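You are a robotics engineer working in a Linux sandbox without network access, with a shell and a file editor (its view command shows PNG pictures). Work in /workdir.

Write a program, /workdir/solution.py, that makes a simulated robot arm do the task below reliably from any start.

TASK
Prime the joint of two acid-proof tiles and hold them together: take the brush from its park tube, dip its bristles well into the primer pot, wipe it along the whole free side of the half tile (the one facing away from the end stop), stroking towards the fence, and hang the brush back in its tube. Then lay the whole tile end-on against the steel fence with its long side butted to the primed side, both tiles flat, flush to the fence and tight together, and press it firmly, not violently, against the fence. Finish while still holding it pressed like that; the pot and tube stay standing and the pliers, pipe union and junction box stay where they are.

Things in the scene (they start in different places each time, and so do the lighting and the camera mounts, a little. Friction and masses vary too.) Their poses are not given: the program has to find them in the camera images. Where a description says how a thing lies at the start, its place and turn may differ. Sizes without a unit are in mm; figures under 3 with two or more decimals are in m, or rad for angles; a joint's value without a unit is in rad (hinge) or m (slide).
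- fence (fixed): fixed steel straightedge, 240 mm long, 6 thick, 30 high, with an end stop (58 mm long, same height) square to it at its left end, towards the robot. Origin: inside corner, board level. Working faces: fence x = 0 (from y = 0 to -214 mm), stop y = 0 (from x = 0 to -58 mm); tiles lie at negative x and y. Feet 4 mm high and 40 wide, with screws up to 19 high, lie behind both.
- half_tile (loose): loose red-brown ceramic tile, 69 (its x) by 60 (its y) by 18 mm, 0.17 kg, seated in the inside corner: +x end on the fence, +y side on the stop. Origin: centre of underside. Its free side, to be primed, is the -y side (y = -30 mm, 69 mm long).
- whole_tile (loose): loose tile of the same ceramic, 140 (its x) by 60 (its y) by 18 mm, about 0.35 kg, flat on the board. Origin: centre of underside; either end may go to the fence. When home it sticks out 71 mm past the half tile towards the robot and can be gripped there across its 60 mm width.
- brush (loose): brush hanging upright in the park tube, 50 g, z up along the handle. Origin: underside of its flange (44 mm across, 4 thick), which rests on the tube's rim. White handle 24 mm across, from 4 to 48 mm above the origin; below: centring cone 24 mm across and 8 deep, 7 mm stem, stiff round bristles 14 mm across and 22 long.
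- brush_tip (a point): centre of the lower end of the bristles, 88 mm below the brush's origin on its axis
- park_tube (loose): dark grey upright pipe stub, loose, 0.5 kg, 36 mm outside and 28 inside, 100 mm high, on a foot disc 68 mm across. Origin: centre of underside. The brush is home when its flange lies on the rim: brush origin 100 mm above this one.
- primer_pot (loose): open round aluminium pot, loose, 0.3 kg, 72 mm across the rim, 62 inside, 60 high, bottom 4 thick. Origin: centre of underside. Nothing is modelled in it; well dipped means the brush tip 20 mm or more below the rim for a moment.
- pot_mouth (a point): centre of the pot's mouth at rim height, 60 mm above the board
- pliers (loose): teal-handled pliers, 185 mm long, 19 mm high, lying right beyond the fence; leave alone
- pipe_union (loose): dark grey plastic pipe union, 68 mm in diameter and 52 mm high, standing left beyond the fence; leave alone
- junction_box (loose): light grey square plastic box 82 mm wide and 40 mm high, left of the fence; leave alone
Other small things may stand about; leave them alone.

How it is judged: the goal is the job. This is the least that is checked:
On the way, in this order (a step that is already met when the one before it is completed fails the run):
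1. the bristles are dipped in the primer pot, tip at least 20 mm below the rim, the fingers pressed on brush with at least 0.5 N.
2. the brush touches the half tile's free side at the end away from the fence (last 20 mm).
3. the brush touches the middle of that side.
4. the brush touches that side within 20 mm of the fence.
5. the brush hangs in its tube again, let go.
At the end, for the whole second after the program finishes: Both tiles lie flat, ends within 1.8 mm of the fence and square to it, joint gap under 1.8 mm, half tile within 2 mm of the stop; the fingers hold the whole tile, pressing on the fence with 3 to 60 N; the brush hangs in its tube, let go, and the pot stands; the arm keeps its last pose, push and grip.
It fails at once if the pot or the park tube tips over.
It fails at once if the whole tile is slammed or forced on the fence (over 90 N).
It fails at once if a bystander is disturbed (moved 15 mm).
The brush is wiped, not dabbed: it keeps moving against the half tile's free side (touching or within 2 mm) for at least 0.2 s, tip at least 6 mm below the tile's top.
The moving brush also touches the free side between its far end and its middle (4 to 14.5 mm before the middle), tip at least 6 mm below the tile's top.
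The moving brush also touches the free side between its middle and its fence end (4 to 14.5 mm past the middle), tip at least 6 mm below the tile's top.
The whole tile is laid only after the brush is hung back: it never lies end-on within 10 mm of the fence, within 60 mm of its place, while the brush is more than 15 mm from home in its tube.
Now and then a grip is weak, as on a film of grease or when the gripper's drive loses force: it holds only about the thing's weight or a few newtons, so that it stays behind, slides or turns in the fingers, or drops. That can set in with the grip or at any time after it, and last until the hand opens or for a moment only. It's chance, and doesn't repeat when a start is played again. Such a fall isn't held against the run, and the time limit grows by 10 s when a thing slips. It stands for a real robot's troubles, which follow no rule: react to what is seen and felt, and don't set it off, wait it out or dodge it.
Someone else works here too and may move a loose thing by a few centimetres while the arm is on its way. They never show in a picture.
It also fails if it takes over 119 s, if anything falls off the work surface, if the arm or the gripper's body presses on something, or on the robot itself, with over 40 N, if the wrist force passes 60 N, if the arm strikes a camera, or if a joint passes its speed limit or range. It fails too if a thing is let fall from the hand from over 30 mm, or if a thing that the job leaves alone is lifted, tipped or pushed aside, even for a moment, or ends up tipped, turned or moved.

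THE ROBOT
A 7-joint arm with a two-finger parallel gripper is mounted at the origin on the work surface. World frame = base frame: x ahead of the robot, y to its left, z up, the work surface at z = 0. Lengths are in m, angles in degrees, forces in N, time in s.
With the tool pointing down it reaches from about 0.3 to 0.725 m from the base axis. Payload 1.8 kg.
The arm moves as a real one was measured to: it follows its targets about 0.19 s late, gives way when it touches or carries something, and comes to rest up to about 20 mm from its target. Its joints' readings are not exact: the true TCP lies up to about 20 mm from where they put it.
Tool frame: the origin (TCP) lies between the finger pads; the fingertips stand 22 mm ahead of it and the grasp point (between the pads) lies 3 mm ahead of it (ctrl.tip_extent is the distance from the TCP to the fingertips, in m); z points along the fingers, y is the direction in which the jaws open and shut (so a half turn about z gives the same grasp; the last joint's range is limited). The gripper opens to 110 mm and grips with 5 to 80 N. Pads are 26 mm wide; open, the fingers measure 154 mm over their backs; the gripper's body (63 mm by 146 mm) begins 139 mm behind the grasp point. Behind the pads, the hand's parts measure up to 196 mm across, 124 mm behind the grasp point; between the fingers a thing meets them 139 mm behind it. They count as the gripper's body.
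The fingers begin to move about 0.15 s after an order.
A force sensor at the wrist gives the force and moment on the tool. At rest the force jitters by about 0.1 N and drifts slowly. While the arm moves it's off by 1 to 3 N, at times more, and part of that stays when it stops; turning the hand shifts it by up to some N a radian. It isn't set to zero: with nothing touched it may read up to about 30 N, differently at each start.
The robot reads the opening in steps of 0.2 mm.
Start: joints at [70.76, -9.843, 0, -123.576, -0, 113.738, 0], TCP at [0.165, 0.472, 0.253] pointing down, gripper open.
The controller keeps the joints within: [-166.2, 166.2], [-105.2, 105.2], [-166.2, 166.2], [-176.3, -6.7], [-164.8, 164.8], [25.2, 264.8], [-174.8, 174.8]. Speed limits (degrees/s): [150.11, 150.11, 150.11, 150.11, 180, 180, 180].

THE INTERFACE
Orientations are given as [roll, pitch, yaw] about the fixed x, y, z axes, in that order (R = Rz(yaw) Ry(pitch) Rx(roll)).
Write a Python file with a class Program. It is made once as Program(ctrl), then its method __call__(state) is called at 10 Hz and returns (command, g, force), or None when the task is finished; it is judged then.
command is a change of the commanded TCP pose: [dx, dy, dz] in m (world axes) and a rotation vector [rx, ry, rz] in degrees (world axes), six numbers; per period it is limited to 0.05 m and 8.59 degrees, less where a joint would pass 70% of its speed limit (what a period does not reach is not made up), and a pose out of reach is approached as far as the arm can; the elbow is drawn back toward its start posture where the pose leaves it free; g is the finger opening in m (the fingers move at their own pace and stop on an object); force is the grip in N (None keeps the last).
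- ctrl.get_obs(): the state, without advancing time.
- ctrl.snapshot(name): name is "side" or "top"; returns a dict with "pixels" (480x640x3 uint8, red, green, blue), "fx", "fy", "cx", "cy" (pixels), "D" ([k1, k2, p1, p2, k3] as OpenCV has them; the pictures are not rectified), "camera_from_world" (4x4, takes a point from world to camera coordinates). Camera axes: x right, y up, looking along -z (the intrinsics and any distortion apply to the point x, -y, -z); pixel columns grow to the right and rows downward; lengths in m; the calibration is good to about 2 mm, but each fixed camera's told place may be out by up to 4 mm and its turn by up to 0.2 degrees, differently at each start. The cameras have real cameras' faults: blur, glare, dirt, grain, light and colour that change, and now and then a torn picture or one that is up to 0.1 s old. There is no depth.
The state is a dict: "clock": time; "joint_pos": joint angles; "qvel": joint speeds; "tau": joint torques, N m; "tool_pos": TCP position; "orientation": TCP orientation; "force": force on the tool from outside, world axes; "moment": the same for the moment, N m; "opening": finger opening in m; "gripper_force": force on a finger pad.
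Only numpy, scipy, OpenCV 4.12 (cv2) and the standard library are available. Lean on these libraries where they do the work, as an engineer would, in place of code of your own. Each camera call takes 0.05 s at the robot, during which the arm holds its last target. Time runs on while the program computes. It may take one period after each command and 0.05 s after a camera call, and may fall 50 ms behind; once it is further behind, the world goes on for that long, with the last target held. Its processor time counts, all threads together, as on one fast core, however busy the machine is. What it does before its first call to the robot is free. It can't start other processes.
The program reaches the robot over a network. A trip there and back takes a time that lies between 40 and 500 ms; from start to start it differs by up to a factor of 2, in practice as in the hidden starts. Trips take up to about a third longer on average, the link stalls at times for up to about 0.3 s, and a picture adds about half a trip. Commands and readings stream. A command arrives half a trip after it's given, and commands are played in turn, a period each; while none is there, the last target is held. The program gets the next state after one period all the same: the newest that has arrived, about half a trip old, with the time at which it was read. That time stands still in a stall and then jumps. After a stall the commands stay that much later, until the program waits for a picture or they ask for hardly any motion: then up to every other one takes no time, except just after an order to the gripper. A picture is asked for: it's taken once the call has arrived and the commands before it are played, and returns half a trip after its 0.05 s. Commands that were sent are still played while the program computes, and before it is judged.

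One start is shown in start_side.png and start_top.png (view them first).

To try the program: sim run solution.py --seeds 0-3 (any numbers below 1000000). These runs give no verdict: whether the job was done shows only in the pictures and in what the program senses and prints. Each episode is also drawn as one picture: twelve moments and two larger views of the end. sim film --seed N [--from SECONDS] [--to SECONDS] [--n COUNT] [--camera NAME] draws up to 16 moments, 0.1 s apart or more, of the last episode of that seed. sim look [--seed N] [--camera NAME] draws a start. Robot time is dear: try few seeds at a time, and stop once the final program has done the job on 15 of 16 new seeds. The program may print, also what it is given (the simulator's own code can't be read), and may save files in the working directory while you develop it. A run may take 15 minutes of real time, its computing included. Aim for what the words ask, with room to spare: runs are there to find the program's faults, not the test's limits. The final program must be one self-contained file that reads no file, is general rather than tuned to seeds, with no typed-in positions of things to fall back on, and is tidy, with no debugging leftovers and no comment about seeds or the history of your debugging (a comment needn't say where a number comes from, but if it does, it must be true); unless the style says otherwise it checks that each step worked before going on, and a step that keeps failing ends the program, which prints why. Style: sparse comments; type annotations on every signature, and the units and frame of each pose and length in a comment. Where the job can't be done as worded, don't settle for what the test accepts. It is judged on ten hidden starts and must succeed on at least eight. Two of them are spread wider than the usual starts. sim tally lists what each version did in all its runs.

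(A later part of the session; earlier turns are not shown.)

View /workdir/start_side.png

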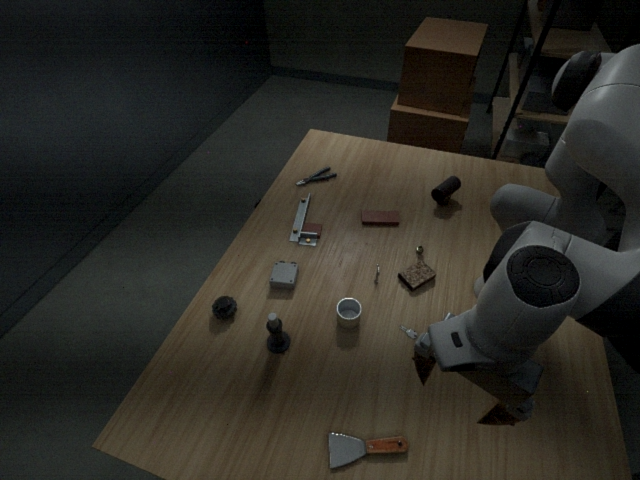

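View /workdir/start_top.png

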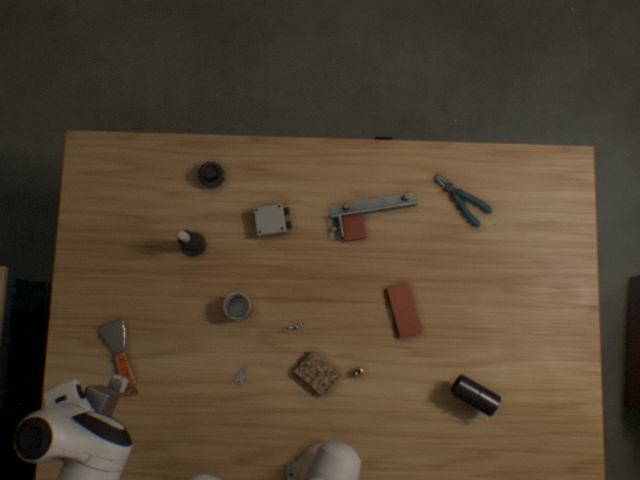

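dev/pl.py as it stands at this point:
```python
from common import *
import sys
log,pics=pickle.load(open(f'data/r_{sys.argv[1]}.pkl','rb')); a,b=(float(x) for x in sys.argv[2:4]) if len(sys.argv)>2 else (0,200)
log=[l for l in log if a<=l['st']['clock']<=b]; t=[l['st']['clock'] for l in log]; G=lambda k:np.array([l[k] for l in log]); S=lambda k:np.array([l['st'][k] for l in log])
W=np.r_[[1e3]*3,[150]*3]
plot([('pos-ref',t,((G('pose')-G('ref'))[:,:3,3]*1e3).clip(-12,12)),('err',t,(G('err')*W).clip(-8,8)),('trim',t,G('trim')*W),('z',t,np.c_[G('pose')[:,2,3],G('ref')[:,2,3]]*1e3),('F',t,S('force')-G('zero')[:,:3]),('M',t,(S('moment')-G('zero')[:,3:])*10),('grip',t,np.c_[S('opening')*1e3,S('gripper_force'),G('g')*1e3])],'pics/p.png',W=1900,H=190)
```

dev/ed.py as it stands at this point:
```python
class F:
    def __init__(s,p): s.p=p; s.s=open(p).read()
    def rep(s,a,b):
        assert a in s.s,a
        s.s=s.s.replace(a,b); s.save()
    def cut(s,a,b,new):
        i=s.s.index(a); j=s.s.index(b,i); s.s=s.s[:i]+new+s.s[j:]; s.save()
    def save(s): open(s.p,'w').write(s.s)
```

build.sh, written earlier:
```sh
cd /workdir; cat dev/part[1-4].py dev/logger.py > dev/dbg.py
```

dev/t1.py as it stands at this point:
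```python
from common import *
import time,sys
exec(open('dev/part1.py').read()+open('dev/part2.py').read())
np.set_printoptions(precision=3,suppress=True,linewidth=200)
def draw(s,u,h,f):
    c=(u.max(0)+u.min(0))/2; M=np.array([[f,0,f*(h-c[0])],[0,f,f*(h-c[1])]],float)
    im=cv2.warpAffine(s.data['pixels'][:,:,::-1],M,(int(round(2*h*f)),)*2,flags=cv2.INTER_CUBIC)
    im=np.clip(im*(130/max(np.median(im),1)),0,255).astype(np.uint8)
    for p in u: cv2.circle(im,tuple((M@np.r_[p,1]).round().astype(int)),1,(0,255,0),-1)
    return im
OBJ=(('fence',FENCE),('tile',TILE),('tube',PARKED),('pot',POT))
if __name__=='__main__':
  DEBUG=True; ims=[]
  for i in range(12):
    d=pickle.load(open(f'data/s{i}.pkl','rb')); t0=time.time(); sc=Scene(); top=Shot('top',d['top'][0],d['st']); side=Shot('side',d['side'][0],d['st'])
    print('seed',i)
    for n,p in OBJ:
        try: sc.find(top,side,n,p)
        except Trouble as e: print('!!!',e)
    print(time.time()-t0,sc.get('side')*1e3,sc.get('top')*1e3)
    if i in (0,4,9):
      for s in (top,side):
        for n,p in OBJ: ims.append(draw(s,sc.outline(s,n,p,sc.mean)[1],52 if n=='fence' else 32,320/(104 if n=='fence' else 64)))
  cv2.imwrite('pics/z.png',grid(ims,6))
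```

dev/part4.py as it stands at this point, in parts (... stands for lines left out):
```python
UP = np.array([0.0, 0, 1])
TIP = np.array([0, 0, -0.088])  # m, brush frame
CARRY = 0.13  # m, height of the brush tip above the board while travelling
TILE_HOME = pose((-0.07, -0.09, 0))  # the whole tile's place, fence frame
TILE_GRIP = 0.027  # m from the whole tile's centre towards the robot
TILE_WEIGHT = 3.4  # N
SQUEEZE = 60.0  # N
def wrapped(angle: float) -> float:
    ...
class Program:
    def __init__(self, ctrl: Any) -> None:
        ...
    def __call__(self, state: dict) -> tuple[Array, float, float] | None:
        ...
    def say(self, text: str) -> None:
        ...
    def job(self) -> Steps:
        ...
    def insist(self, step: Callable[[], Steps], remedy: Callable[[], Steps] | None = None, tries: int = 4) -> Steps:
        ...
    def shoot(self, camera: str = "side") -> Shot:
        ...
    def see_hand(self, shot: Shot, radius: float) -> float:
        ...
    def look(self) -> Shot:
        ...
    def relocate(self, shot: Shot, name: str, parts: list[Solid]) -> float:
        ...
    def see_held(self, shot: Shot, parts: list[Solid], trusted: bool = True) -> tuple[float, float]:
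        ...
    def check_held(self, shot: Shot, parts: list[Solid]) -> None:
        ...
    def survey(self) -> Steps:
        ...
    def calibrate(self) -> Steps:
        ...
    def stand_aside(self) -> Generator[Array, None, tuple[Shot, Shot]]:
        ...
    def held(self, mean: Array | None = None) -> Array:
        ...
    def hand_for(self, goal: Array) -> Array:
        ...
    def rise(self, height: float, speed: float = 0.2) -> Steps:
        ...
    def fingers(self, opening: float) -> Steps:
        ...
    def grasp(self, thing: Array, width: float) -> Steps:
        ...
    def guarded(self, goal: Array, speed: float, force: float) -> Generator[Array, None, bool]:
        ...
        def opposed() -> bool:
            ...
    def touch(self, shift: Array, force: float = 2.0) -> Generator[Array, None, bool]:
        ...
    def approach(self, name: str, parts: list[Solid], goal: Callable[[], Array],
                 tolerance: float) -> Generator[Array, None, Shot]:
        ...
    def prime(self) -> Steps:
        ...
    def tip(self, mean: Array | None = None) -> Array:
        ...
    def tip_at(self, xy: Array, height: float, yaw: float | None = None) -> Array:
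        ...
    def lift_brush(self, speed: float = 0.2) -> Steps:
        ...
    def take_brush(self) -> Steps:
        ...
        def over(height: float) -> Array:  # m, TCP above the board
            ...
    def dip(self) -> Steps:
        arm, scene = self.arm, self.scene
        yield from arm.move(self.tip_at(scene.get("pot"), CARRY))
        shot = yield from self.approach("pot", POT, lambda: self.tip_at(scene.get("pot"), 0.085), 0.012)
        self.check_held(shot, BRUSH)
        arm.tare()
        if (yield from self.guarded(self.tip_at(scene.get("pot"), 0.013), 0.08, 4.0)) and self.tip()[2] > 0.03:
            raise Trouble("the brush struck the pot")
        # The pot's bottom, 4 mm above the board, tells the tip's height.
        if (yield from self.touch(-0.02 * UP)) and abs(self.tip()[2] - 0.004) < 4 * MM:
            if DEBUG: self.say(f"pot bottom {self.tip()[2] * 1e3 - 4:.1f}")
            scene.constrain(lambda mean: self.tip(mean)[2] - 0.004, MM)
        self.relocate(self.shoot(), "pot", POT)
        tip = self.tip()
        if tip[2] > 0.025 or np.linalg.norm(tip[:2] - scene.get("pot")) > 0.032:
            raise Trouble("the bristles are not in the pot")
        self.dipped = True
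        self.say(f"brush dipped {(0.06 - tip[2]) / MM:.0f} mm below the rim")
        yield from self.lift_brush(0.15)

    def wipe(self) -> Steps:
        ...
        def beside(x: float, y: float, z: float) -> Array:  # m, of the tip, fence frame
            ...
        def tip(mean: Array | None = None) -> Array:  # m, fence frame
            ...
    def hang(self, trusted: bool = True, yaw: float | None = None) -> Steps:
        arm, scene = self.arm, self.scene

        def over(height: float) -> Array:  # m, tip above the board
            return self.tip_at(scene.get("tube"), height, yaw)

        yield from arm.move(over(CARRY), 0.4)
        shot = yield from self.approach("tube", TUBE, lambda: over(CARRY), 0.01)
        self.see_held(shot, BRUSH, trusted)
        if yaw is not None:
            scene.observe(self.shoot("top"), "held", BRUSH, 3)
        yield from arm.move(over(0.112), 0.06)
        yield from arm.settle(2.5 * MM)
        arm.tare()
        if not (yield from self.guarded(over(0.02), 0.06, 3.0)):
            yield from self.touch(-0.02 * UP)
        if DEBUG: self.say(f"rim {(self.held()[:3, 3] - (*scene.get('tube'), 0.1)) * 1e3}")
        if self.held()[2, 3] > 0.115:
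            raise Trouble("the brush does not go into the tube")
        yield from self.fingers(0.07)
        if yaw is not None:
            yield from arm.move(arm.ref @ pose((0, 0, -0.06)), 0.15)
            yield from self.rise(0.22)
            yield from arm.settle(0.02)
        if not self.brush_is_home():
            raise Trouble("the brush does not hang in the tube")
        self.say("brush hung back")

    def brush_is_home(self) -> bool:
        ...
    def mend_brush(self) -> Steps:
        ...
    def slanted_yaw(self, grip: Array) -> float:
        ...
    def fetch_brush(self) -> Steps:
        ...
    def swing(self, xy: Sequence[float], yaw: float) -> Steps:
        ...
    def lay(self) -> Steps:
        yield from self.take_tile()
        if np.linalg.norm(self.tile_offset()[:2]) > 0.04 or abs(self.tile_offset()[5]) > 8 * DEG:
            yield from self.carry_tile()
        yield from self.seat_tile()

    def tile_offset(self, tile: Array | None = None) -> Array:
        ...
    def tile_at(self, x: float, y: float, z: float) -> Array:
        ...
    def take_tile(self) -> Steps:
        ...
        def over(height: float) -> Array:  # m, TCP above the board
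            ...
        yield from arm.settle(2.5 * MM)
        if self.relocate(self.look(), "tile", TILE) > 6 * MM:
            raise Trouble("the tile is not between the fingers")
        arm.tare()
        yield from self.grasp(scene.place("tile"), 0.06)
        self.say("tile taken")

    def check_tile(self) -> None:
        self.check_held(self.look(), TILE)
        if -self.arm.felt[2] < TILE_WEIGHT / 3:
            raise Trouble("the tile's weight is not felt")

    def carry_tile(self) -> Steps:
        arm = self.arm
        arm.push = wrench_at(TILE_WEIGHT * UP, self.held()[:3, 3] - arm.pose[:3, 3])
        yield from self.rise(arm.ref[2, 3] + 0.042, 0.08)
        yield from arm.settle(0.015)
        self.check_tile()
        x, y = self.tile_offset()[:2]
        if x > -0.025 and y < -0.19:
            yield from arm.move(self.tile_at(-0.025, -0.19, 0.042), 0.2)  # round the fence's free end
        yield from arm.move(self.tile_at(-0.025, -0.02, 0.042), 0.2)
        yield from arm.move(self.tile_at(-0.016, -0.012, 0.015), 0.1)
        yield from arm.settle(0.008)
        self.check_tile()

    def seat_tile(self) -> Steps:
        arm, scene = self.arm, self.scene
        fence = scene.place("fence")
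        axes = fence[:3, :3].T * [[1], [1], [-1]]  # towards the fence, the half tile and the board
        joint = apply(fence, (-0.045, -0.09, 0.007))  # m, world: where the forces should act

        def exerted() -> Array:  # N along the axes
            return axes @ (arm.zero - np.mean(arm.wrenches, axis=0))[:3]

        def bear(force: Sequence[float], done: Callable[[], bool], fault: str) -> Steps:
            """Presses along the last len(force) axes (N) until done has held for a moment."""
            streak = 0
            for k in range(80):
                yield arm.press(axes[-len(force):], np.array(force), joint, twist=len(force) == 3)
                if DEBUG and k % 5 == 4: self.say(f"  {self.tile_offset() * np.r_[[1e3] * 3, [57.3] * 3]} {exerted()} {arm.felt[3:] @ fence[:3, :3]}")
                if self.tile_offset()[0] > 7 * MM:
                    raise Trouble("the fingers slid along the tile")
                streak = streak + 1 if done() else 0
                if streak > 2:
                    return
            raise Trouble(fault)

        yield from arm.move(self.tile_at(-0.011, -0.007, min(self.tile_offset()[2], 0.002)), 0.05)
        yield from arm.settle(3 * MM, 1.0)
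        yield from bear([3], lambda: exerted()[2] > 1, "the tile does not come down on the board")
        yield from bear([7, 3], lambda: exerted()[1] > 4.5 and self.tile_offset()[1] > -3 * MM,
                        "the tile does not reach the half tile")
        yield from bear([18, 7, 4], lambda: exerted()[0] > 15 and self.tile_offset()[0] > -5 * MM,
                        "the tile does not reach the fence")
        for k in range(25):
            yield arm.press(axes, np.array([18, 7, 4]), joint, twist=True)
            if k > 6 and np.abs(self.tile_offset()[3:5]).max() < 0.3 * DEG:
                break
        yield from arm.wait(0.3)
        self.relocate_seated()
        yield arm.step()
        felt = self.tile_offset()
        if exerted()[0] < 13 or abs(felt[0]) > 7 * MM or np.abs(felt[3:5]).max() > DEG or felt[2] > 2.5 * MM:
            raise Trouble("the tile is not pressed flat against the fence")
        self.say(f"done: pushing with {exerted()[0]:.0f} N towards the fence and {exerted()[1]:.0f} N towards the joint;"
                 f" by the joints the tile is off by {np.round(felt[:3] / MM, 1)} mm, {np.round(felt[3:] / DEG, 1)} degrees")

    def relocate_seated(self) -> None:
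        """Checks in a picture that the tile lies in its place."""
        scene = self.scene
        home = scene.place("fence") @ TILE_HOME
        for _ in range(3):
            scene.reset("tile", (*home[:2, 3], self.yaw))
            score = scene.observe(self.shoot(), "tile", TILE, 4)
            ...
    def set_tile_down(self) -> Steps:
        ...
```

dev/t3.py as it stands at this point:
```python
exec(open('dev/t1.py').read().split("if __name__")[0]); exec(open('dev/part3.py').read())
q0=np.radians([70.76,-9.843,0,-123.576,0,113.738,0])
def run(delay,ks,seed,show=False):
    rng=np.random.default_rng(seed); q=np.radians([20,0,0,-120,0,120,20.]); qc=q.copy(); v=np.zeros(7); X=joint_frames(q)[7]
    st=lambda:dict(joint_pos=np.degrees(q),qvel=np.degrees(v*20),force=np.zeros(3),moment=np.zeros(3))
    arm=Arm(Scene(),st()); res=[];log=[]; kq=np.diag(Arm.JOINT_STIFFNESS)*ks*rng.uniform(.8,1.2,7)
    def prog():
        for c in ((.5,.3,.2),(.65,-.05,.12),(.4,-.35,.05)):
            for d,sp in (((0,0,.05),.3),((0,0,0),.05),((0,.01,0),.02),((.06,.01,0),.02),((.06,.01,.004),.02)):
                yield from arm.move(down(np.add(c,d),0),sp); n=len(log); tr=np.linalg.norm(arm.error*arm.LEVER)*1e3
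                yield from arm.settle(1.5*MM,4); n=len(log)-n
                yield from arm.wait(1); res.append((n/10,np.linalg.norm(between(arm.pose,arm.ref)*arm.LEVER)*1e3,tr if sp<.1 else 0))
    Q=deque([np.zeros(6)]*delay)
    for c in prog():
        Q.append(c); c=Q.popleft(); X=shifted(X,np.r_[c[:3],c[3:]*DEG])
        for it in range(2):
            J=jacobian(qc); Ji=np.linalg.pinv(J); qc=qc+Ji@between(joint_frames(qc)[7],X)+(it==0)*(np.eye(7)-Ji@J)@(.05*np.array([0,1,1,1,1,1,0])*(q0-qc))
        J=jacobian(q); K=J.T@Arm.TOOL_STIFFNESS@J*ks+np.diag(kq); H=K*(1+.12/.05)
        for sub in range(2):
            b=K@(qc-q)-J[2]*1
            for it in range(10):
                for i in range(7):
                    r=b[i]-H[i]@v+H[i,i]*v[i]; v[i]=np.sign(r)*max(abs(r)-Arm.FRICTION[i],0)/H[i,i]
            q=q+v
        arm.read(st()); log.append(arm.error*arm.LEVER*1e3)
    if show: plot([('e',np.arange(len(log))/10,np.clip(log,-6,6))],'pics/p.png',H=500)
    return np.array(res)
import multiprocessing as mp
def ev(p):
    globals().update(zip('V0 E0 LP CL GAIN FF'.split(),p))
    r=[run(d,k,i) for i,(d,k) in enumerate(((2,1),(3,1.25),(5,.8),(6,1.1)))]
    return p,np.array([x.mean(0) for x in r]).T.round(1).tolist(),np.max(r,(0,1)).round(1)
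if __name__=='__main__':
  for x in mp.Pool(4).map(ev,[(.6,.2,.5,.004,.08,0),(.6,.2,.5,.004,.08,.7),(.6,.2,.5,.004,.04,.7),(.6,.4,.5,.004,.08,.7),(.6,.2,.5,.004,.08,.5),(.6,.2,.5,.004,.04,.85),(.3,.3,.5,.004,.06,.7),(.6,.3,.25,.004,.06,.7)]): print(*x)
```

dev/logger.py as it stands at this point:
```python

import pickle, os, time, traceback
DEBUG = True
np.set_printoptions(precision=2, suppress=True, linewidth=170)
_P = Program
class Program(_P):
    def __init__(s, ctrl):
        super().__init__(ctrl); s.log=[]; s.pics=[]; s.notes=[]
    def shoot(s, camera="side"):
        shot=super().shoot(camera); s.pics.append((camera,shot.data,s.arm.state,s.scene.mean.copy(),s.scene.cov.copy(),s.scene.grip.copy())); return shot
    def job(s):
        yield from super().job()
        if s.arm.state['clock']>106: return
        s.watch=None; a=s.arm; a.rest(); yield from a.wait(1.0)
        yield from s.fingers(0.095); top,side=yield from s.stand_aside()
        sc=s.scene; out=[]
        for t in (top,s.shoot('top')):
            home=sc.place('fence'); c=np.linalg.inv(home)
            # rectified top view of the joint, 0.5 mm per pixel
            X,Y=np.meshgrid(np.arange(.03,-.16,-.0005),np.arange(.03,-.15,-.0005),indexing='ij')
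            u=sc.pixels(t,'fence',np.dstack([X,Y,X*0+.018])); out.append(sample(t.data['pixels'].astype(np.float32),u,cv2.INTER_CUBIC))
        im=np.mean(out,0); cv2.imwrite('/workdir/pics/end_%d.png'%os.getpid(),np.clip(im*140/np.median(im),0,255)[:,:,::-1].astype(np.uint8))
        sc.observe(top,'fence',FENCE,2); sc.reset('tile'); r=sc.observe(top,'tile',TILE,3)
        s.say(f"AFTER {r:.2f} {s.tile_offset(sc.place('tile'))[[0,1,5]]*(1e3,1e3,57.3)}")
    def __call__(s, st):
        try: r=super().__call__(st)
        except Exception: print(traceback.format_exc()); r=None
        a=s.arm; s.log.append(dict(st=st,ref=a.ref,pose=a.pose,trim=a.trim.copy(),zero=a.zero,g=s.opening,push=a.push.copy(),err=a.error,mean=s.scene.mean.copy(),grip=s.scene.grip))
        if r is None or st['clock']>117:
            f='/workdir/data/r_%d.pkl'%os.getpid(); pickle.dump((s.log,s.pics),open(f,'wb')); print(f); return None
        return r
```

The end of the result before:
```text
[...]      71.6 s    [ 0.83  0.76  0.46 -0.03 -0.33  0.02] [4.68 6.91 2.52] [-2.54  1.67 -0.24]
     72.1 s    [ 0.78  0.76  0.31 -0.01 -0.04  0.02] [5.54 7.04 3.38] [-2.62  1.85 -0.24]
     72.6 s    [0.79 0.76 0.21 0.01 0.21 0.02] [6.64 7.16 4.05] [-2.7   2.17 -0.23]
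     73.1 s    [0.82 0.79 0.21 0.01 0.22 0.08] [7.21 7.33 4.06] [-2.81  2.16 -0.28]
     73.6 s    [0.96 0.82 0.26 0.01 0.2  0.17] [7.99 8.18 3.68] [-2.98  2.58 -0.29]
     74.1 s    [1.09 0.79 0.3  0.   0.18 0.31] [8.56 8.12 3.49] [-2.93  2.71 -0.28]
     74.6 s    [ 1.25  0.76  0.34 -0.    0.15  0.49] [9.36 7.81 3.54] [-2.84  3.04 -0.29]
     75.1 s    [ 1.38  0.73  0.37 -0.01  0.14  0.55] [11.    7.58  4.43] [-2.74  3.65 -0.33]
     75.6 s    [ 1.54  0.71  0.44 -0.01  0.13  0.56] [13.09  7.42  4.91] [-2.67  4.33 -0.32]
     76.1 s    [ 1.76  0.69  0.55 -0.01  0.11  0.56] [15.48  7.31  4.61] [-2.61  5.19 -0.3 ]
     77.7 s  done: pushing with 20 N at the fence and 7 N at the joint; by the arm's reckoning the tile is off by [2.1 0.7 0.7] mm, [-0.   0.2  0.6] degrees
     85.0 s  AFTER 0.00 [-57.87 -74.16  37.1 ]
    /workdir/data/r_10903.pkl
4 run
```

```bash
cd /workdir; sim tally | tail -4; python3 - <<'E'
import sys; sys.path.insert(0,'dev')
exec(open('dev/t1.py').read().split("if __name__")[0])
ims=[]
log,pics=pickle.load(open('data/r_10901.pkl','rb')); sc=Scene(); sc.mean=log[-1]['mean']; print(sc.get('fence'),sc.get('pot'),sc.get('tube'))
H=sc.place('fence')@pose((-.07,-.09,0)); sc.reset('tile',np.r_[H[:2,3],sc.get('fence')[2]])
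for k in (0,1,-4,-3,-2):
    p=pics[k]; s=Shot(*p[:3]); ims.append(draw(s,sc.pixels(s,'tile',TILE[0].points[::4]),55,4.3))
for f in ('10904','10900','10901','10903'): ims.append(cv2.resize(cv2.imread(f'pics/end_{f}.png'),ims[0].shape[:2]))
cv2.imwrite('pics/z.png',grid(ims,4))
E
python3 dev/pl.py 10901 61 78
```

View /workdir/pics/z.png

View /workdir/pics/p.png

```text
version 7, dev/dbg.py: 4 runs, on seeds 3,6,8-9; peak wrist force 24 N, highest fall 0 mm, largest shift of a thing to be left alone 0 mm
version 8, dev/dbg.py: 4 runs, on seeds 8,10-12; peak wrist force 24 N, highest fall 6 mm, largest shift of a thing to be left alone 104 mm
version 9, dev/dbg.py: 4 runs, on seeds 10-13; peak wrist force 23 N, highest fall 0 mm, largest shift of a thing to be left alone 22 mm
The program as it stands hasn't run.
[ 0.539  0.135 -0.131] [0.492 0.254] [0.586 0.322]
```

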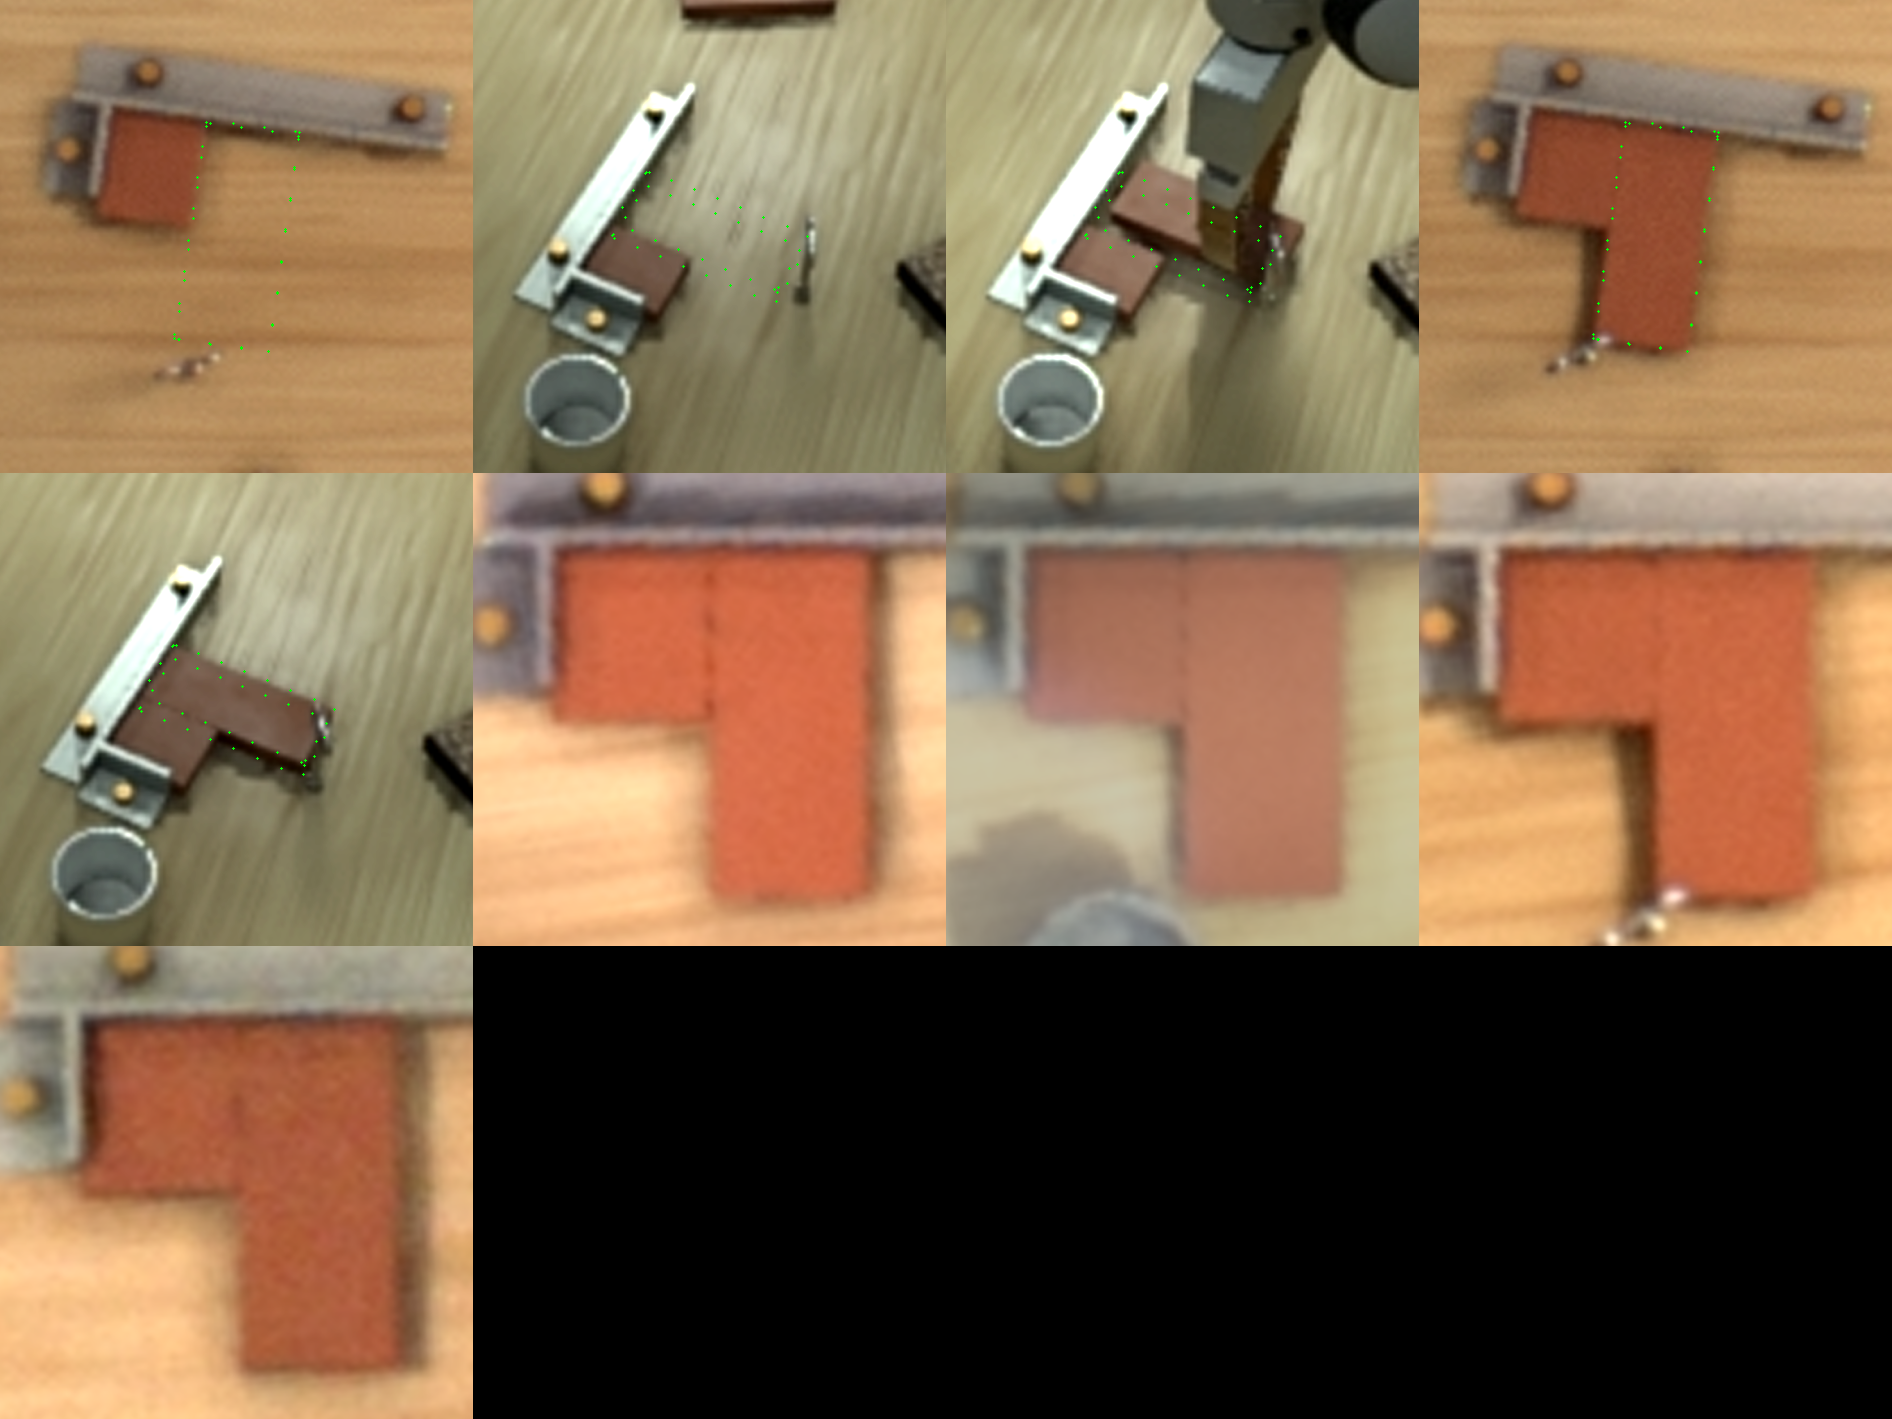

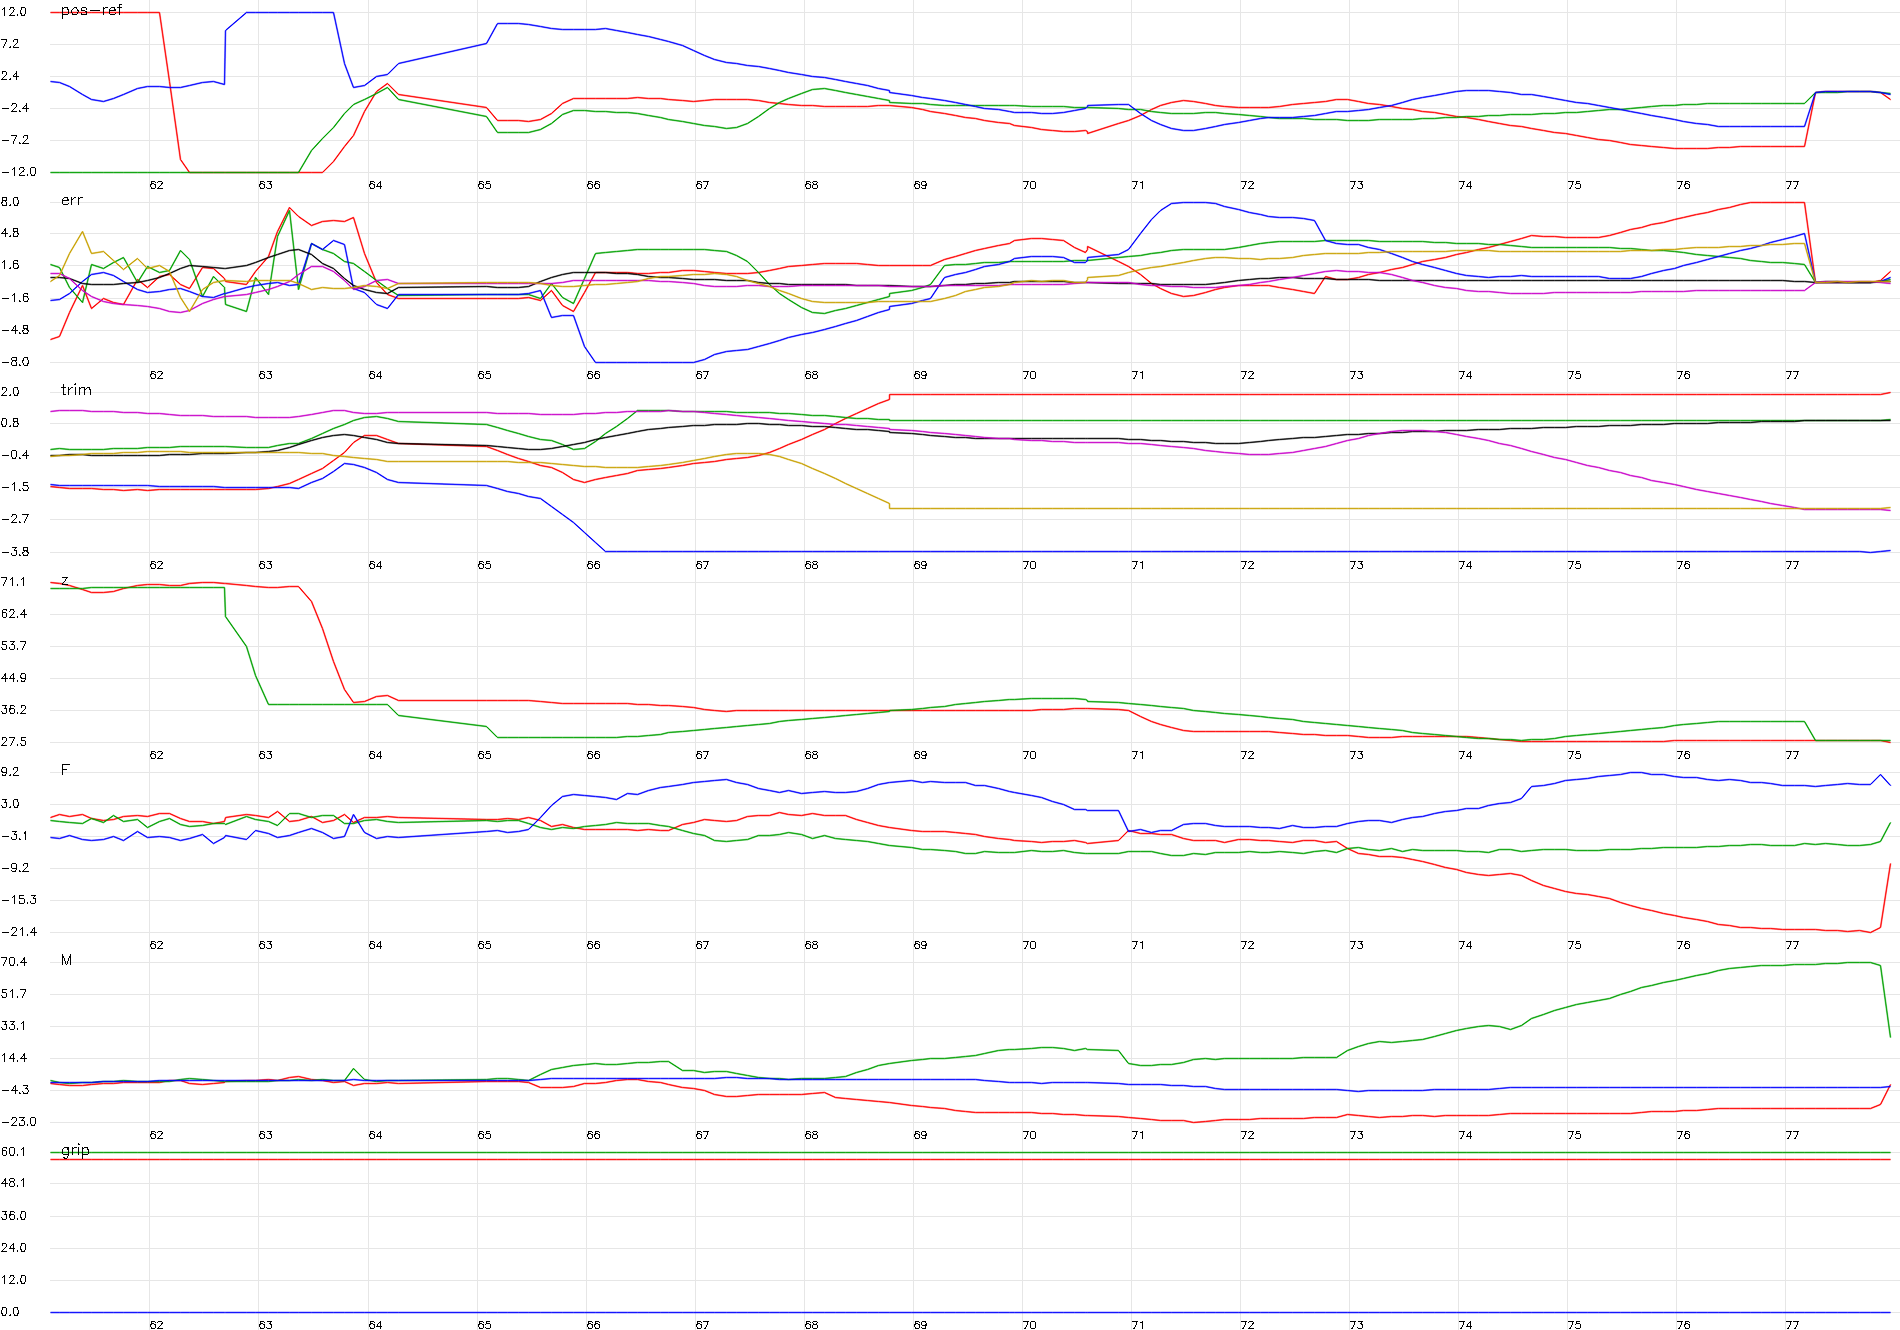

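```bash
cd /workdir; python3 - <<'E'
import sys; sys.path.insert(0,'dev'); from ed import F
f=F('dev/part4.py')
f.cut("    def check_tile","    def seat_tile",'''    def check_tile(self) -> None:
        self.check_held(self.look(), TILE)
        if -self.arm.felt[2] < TILE_WEIGHT / 3:
            raise Trouble("the tile's weight is not felt")

    def carry_tile(self) -> Steps:
        """Brings the tile low over the board by the fence, well to the side of its place."""
        arm = self.arm
        arm.push = wrench_at(TILE_WEIGHT * UP, self.held()[:3, 3] - arm.pose[:3, 3])
        yield from self.rise(arm.ref[2, 3] + 0.042, 0.08)
        yield from arm.settle(0.015)
        self.check_tile()
        x, y = self.tile_offset()[:2]
        if x > -0.02 and y < -0.19:
            yield from arm.move(self.tile_at(-0.02, -0.19, 0.042), 0.2)  # round the fence's free end
        yield from arm.move(self.tile_at(-0.018, -0.085, 0.042), 0.2)
        yield from arm.move(self.tile_at(-0.012, -0.075, 0.008), 0.1)
        yield from arm.settle(0.008)
        self.check_tile()

''')
f.cut("    def seat_tile","        yield from arm.wait(0.8)",'''    def seat_tile(self) -> Steps:
        """Sets the tile down, slides it along the fence up to the half tile and presses it home."""
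        arm = self.arm
        fence = self.scene.place("fence")
        axes = fence[:3, [2, 0, 1]].T * [[-1], [1], [1]]  # towards the board, the fence and the half tile

        def exerted() -> Array:  # N along the axes
            return axes @ (arm.zero - np.mean(arm.wrenches, axis=0))[:3]

        def press(force: Sequence[float], twist: bool) -> Array:
            """One step with force (N) along the first axes, acting through the joint."""
            if self.tile_offset()[0] > 9 * MM:
                raise Trouble("the fingers slid along the tile")
            remaining = between(arm.ref, self.tile_at(0, 0, 0))[:3] @ axes[2]  # m
            glide = np.clip(remaining, 0, 3 * MM) * axes[2] if len(force) == 3 and not twist else 0
            return arm.press(axes[:len(force)], np.array(force), apply(self.held(), (0.025, 0, 0.007)), glide, twist)

        def bear(force: Sequence[float], done: Callable[[Array], bool], fault: str, twist: bool = False) -> Steps:
            streak = 0
            for k in range(90):
                yield press(force, twist)
                if DEBUG and k % 5 == 4: self.say(f"  {self.tile_offset() * np.r_[[1e3] * 3, [57.3] * 3]} {exerted()} {arm.felt[3:] @ fence[:3, :3]}")
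                streak = streak + 1 if done(self.tile_offset()) else 0
                if streak > 1:
                    return
            raise Trouble(fault)

        def seated(offset: Array, tilt: float) -> bool:  # tilt in rad
            return (exerted()[1] > 14 and exerted()[2] > 4 and -5 * MM < offset[0] < 9 * MM and abs(offset[1]) < 4 * MM
                    and abs(offset[2]) < 2.5 * MM and np.abs(offset[3:5]).max() < tilt and abs(offset[5]) < 3 * DEG)

        x, y, z = self.tile_offset()[:3]
        yield from arm.move(self.tile_at(np.clip(x, -0.008, -0.002), min(y, -0.002), min(z, 0.001)), 0.05)
        yield from arm.settle(3 * MM, 0.6)
        yield from bear([2], lambda offset: exerted()[0] > -1, "the tile does not come down on the board")
        yield from bear([2, 5], lambda offset: offset[0] > -4 * MM or exerted()[1] > 3, "the tile does not move")
        yield from bear([2, 4, 12], lambda offset: offset[1] > -3 * MM, "the tile does not reach the half tile")
        yield from bear([3, 5, 12], lambda offset: exerted()[2] > 10, "the joint does not close", True)
        yield from bear([4, 18, 9], lambda offset: seated(offset, DEG), "the tile does not seat on the fence", True)
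        for k in range(25):
            yield press([4, 18, 9], True)
            if k > 6 and seated(self.tile_offset(), 0.35 * DEG):
                break
''')
f.rep("pushing with {exerted()[0]:.0f} N at the fence and {exerted()[1]:.0f} N","pushing with {exerted()[1]:.0f} N at the fence and {exerted()[2]:.0f} N")
f.rep('''        if np.linalg.norm(self.tile_offset()[:2]) > 0.04 or abs(self.tile_offset()[5]) > 8 * DEG:
''','''        x, y, *_, turn = self.tile_offset()
        if not (-0.03 < x < 0.01 and -0.09 < y < 0.01 and abs(turn) < 8 * DEG):
''')
f.rep('scene.get("pot"), 0.013), 0.08','scene.get("pot"), 0.011), 0.08')
f.rep("self.guarded(over(0.02), 0.06","self.guarded(over(0.018), 0.06")
f=F('dev/part3.py')
f.rep("exerted[:3] + 2.5)","exerted[:3] + 3.0)")
f=F('dev/logger.py')
f.rep("sc.reset('tile'); r=","sc.reset('tile',np.r_[apply(home,(-.07,-.09,0))[:2],sc.get('fence')[2]]); r=")
E
sh dev/build.sh; sim run dev/dbg.py --seeds 11,12,14,15 > out2.txt; grep -vE "drawn|^     \[|s    [thp]" out2.txt | cut -c1-190; sim tally | tail -2
```

```text
seed 11: ran (84.88 s, 1.98 s of it while the program computed)
  peaks (forces smoothed over 0.04 s; joint_speed as a share of its limit): {'wrist_N': 20.0, 'joint_speed': 0.37}
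  printed:
     13.2 s  brush taken
     19.2 s  pot bottom -0.9
     19.6 s  brush dipped 56 mm below the rim
     25.6 s  side [-64.45 -65.45   6.62]
     29.5 s  stroke 33 [[-64.07 -64.05 -56.1  -48.97 -41.1  -32.59 -24.39 -16.15  -8.01]
     31.5 s  side wiped from 64 to 8 mm off the fence, tip 5 to 8 mm above the board, 1.7 to 4.0 N
     39.7 s  rim [ 0.61  0.24 -0.55]
     41.0 s  brush hung back
     50.6 s  lay: poor grip: 58 mm, 13 N
     57.9 s  tile taken
     64.8 s    [ -9.05 -75.58   2.22  -0.1   -0.14  -0.01] [-3.29  0.28 -0.2 ] [ 0.06  0.08 -0.01]
     65.2 s    [-10.4  -76.1   -0.09  -0.16   0.12  -0.04] [ 0.36  0.74 -0.  ] [ 0.06  0.31 -0.02]
     65.8 s    [-10.29 -76.1   -0.21  -0.16   0.12  -0.08] [3.3  1.78 0.66] [-0.14  0.63  0.04]
     66.2 s    [ -5.58 -75.17   0.15   0.05  -0.38  -0.32] [1.99 2.14 0.25] [-0.17  0.52 -0.05]
     67.0 s    [  1.48 -73.61   0.3    0.09  -0.59  -0.31] [1.94 2.99 1.34] [-0.87  0.92 -0.06]
     67.5 s    [  1.34 -56.42   0.09   0.05  -0.24   0.63] [2.49 2.89 2.75] [-0.96  1.02 -0.22]
     68.0 s    [  1.22 -37.82   0.01   0.04  -0.02   0.79] [2.91 2.81 2.79] [-1.    1.14 -0.23]
     68.5 s    [  1.21 -20.03  -0.     0.05   0.07   0.71] [2.46 3.61 2.51] [-1.01  1.2  -0.25]
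     69.1 s    [ 1.31 -3.51  0.02  0.05  0.08  0.44] [2.43 3.77 3.15] [-0.98  1.25 -0.26]
     69.7 s    [ 1.39  0.71  0.03 -0.15  0.06  0.23] [3.13 3.64 6.45] [-2.02  1.29 -0.17]
     70.2 s    [ 1.38  0.79  0.03 -0.15  0.06  0.24] [3.11 3.33 7.28] [-2.4   1.2  -0.23]
     70.8 s    [ 1.43  0.95  0.09 -0.15  0.05  0.31] [2.62 3.26 9.3 ] [-3.04  1.22 -0.32]
     71.7 s    [ 1.56  1.24  0.09 -0.15  0.05  0.64] [ 4.17  4.98 11.66] [-3.64  1.83 -0.53]
     72.2 s    [1.68 1.11 0.07 0.06 0.11 0.55] [4.64 6.69 9.41] [-3.09  2.42 -0.46]
     72.7 s    [1.9  1.14 0.14 0.02 0.09 0.59] [4.75 8.81 9.03] [-3.    3.23 -0.49]
     73.1 s    [ 2.13  1.19  0.21 -0.06  0.07  0.64] [ 5.36 11.42  9.43] [-3.04  4.07 -0.53]
     73.6 s    [ 2.33  1.2   0.21 -0.13  0.29  0.63] [ 4.13 13.59  9.49] [-2.96  4.83 -0.52]
     75.5 s  done: pushing with 18 N at the fence and 9 N at the joint; by the arm's reckoning the tile is off by [2.7 1.2 0.3] mm, [-0.1  0.3  0.6] degrees
     83.4 s  AFTER 0.70 [ 0.17 -0.44  0.05]
    /workdir/data/r_17625.pkl
seed 12: ran (104.0 s, 1.95 s of it while the program computed)
  peaks (forces smoothed over 0.04 s; joint_speed as a share of its limit): {'wrist_N': 21.39, 'joint_speed': 0.57}
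  printed:
     15.6 s  brush taken
     21.2 s  pot bottom 0.5
     21.8 s  brush dipped 56 mm below the rim
     28.7 s  side [-65.69 -67.61   5.27]
     32.8 s  stroke 35 [[-64.76 -64.87 -60.97 -51.76 -45.63 -37.13 -28.19 -19.68 -11.75]
     35.6 s  side wiped from 65 to 7 mm off the fence, tip 5 to 6 mm above the board, 0.4 to 3.6 N
     44.8 s  rim [ 0.58 -0.83  0.29]
     46.5 s  brush hung back
     56.6 s  lay: poor grip: 57 mm, 24 N
     65.7 s  lay: poor grip: 58 mm, 14 N
     75.3 s  tile taken
     83.6 s    [-11.64 -75.77   3.57  -0.09   0.37   0.01] [-3.01  0.29 -0.1 ] [0.02 0.09 0.16]
     84.1 s    [-11.8  -75.38  -0.54   0.01   0.39  -0.01] [3.54 2.23 0.64] [-0.13  0.94  0.16]
     84.6 s    [-11.79 -75.39  -0.55   0.04   0.39  -0.03] [4.97 2.92 0.82] [-0.21  1.01  0.18]
     85.1 s    [ -3.33 -74.31   0.45   0.2   -0.96  -0.02] [-1.33  0.97 -0.09] [-0.04  0.21  0.12]
     85.7 s    [  2.02 -73.83   0.42   0.14  -1.15   0.22] [0.09 1.55 0.26] [-0.33  0.85  0.1 ]
     86.2 s    [  1.85 -61.92  -0.03  -0.17  -0.24   0.39] [1.53 2.69 2.63] [-0.89  0.96  0.09]
     86.7 s    [  1.67 -47.34  -0.31  -0.25   0.24   0.3 ] [3.82 3.62 4.01] [-1.22  1.32  0.06]
     87.2 s    [  1.53 -30.11  -0.28  -0.24   0.24   0.38] [3.15 4.08 3.78] [-0.93  0.95  0.08]
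     87.7 s    [ 1.61 -7.23  0.    0.   -0.25  0.76] [-0.29  1.69  1.7 ] [-0.49  0.51  0.1 ]
     88.5 s    [ 1.55  0.19 -0.25 -0.05  0.13  0.3 ] [3.97 4.59 5.56] [-1.76  1.53  0.19]
     89.0 s    [ 1.5   0.39 -0.38 -0.15  0.52  0.32] [3.45 4.68 7.71] [-2.64  1.5   0.13]
     89.5 s    [ 1.47  0.62 -0.38 -0.15  0.52  0.59] [3.18 4.21 9.32] [-3.19  1.36 -0.07]
     90.3 s    [ 1.76  0.91 -0.39 -0.14  0.45  1.2 ] [ 5.38  5.62 12.48] [-4.09  1.96 -0.24]
     90.8 s    [ 2.17  0.74 -0.34 -0.13  0.38  1.52] [6.59 8.24 9.89] [-3.21  2.95 -0.19]
     91.3 s    [ 2.51  0.68 -0.25 -0.12  0.34  1.79] [ 6.61 10.34  8.79] [-2.95  3.62 -0.22]
     91.8 s    [ 2.77  0.73 -0.15 -0.12  0.3   1.93] [ 6.45 12.64  8.66] [-2.85  4.35 -0.32]
     92.3 s    [ 3.    0.81 -0.04 -0.1   0.26  2.05] [ 5.54 14.82  8.55] [-2.85  5.05 -0.37]
     93.9 s  done: pushing with 19 N at the fence and 9 N at the joint; by the arm's reckoning the tile is off by [3.4 0.9 0.1] mm, [-0.1  0.2  2.1] degrees
    102.4 s  AFTER 0.67 [0.25 0.41 0.3 ]
    /workdir/data/r_17629.pkl
seed 14: ran (76.81 s, 1.18 s of it while the program computed)
  peaks (forces smoothed over 0.04 s; joint_speed as a share of its limit): {'wrist_N': 20.23, 'joint_speed': 0.57}
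  printed:
     12.7 s  brush taken
     17.8 s  pot bottom 0.2
     18.2 s  brush dipped 56 mm below the rim
     26.3 s  side [-62.97 -67.31   5.47]
     30.3 s  stroke 34 [[-63.01 -62.93 -56.62 -48.59 -40.77 -32.97 -24.89 -17.15  -9.11]
     32.3 s  side wiped from 63 to 7 mm off the fence, tip 5 to 6 mm above the board, 0.6 to 2.7 N
     41.3 s  rim [ 0.46 -0.86  0.38]
     42.6 s  brush hung back
     50.7 s  tile taken
     57.5 s    [ -9.25 -76.65   2.86  -0.12  -0.1    0.04] [-3.78  0.11 -0.08] [-0.03  0.09 -0.03]
     58.0 s    [-10.51 -76.24   0.21  -0.09   0.16   0.  ] [-1.04  1.02  0.53] [-0.05  0.25 -0.02]
     58.7 s    [-10.01 -76.07   0.18  -0.02   0.07  -0.16] [3.86 2.44 0.73] [-0.15  0.81 -0.01]
     59.2 s    [ -4.68 -73.19   0.59  -0.07  -0.56   0.02] [-0.36  1.1   0.93] [-0.11  0.5   0.  ]
     59.9 s    [ -0.27 -72.08   0.49  -0.22  -0.38   0.39] [3.11 3.02 1.52] [-0.93  1.25 -0.07]
     60.4 s    [ -0.5  -59.77   0.07  -0.13   0.29   0.27] [5.06 5.99 4.97] [-1.47  1.89 -0.09]
     60.9 s    [ -0.85 -35.74  -0.15  -0.01   0.6    0.5 ] [4.7  4.18 4.32] [-1.38  1.08 -0.23]
     61.4 s    [ -0.88 -19.39   0.02  -0.03   0.28   0.5 ] [4.33 3.5  4.15] [-1.24  1.05 -0.2 ]
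     61.9 s    [-1.   -1.01  0.06 -0.04  0.25  0.5 ] [3.61 3.47 3.52] [-1.08  1.01 -0.18]
     62.5 s    [-0.98  1.04  0.18 -0.1   0.08  0.37] [2.68 3.69 6.77] [-2.    1.18 -0.08]
     63.0 s    [-0.96  1.13  0.18 -0.09  0.08  0.39] [2.62 3.75 7.69] [-2.5   1.26 -0.18]
     63.5 s    [-0.95  1.26  0.18 -0.08  0.08  0.52] [1.66 3.65 9.46] [-3.15  1.13 -0.41]
     64.3 s    [-0.92  1.3   0.15 -0.09  0.07  0.6 ] [ 2.55  4.06 11.06] [-3.26  1.44 -0.54]
     64.8 s    [-0.84  1.23  0.17  0.02  0.04  0.58] [4.48 5.48 8.99] [-2.92  1.94 -0.47]
     65.3 s    [-0.68  1.19  0.25 -0.1   0.05  0.64] [3.9  6.95 8.49] [-2.54  2.41 -0.65]
     65.8 s    [-0.51  1.15  0.31 -0.07  0.03  0.57] [4.15 9.17 8.57] [-2.69  3.22 -0.4 ]
     66.3 s    [-0.28  1.12  0.41 -0.06  0.02  0.55] [ 4.65 12.11  8.64] [-2.65  4.21 -0.36]
     66.8 s    [-0.08  1.1   0.42 -0.03  0.2   0.56] [ 3.9  14.8   8.54] [-2.78  5.09 -0.39]
     68.4 s  done: pushing with 18 N at the fence and 9 N at the joint; by the arm's reckoning the tile is off by [0.1 1.1 0.5] mm, [0.  0.2 0.6] degrees
     75.3 s  AFTER 0.62 [ 0.83 -0.42  0.73]
    /workdir/data/r_17627.pkl
seed 15: ran (75.78 s, 1.48 s of it while the program computed)
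  peaks (forces smoothed over 0.04 s; joint_speed as a share of its limit): {'wrist_N': 23.67, 'joint_speed': 0.57}
  printed:
     13.4 s  brush taken
     19.4 s  pot bottom 0.6
     19.8 s  brush dipped 56 mm below the rim
     25.5 s  side [-64.1  -67.93   6.31]
     29.4 s  stroke 33 [[-64.08 -64.01 -55.26 -47.24 -38.   -31.08 -23.99 -16.35  -8.24]
     31.7 s  side wiped from 64 to 8 mm off the fence, tip 5 to 7 mm above the board, 1.3 to 3.5 N
     40.2 s  rim [ 0.89 -0.84  0.71]
     41.5 s  brush hung back
     49.8 s  tile taken
     57.0 s    [-10.4  -74.29   2.37  -0.03   0.13   0.05] [-2.68 -0.17 -0.02] [ 0.02 -0.04 -0.06]
     57.7 s    [ -9.23 -74.74   0.53  -0.04  -0.01   0.13] [ 1.99  1.45 -0.56] [ 0.08  0.1  -0.06]
     58.2 s    [ -3.24 -75.69   0.82   0.08  -0.45  -0.15] [-0.7   0.48  0.18] [-0.11  0.27 -0.08]
     58.8 s    [  0.5  -73.27   0.78   0.1   -0.44   0.07] [2.98 2.71 2.33] [-1.13  0.89 -0.1 ]
     59.3 s    [  0.7  -56.45   0.53  -0.13  -0.12   0.62] [3.04 3.18 3.05] [-1.12  1.07 -0.11]
     59.8 s    [  0.67 -38.46   0.49  -0.15  -0.01   0.66] [2.78 4.08 2.8 ] [-1.06  1.22 -0.08]
     60.3 s    [  0.53 -21.96   0.5   -0.14  -0.01   0.48] [2.66 4.25 2.9 ] [-1.11  1.29 -0.1 ]
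     60.8 s    [ 0.43 -5.74  0.57 -0.09 -0.11  0.34] [2.5  3.98 2.97] [-1.14  1.29 -0.09]
     61.5 s    [ 0.39  0.26  0.58 -0.08 -0.08  0.26] [1.91 3.73 5.21] [-2.14  1.37 -0.09]
     62.0 s    [ 0.45  0.35  0.55 -0.09 -0.02  0.28] [4.66 5.34 7.68] [-2.87  1.73 -0.13]
     62.5 s    [ 0.45  0.47  0.56 -0.08 -0.02  0.39] [4.36 4.85 9.42] [-3.48  1.56 -0.37]
     63.3 s    [ 0.77  0.47  0.6  -0.07 -0.03  0.91] [ 2.28  4.52 10.49] [-3.66  1.85 -0.37]
     63.8 s    [ 0.96  0.41  0.61 -0.06 -0.03  1.01] [6.45 7.54 9.12] [-3.31  2.74 -0.34]
     64.3 s    [ 1.21  0.33  0.49 -0.18  0.41  1.25] [2.32 8.67 8.48] [-2.91  3.   -0.27]
     64.8 s    [ 1.25  0.33  0.47 -0.16  0.44  1.36] [2.89 9.91 8.27] [-2.91  3.19 -0.37]
     65.3 s    [ 1.42  0.38  0.52 -0.15  0.42  1.38] [ 4.19 11.87  8.68] [-3.11  4.   -0.4 ]
     65.8 s    [ 1.58  0.41  0.57 -0.14  0.39  1.38] [ 5.57 14.14  9.  ] [-3.21  4.82 -0.4 ]
     67.5 s  done: pushing with 20 N at the fence and 9 N at the joint; by the arm's reckoning the tile is off by [1.9 0.5 0.7] mm, [-0.1  0.3  1.4] degrees
     74.3 s  AFTER 0.59 [ 0.32 -0.36  0.06]
    /workdir/data/r_17630.pkl
4 run
version 10, dev/dbg.py: 4 runs, on seeds 11-12,14-15; peak wrist force 24 N, highest fall 0 mm, largest shift of a thing to be left alone 0 mm
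The program as it stands hasn't run.
```

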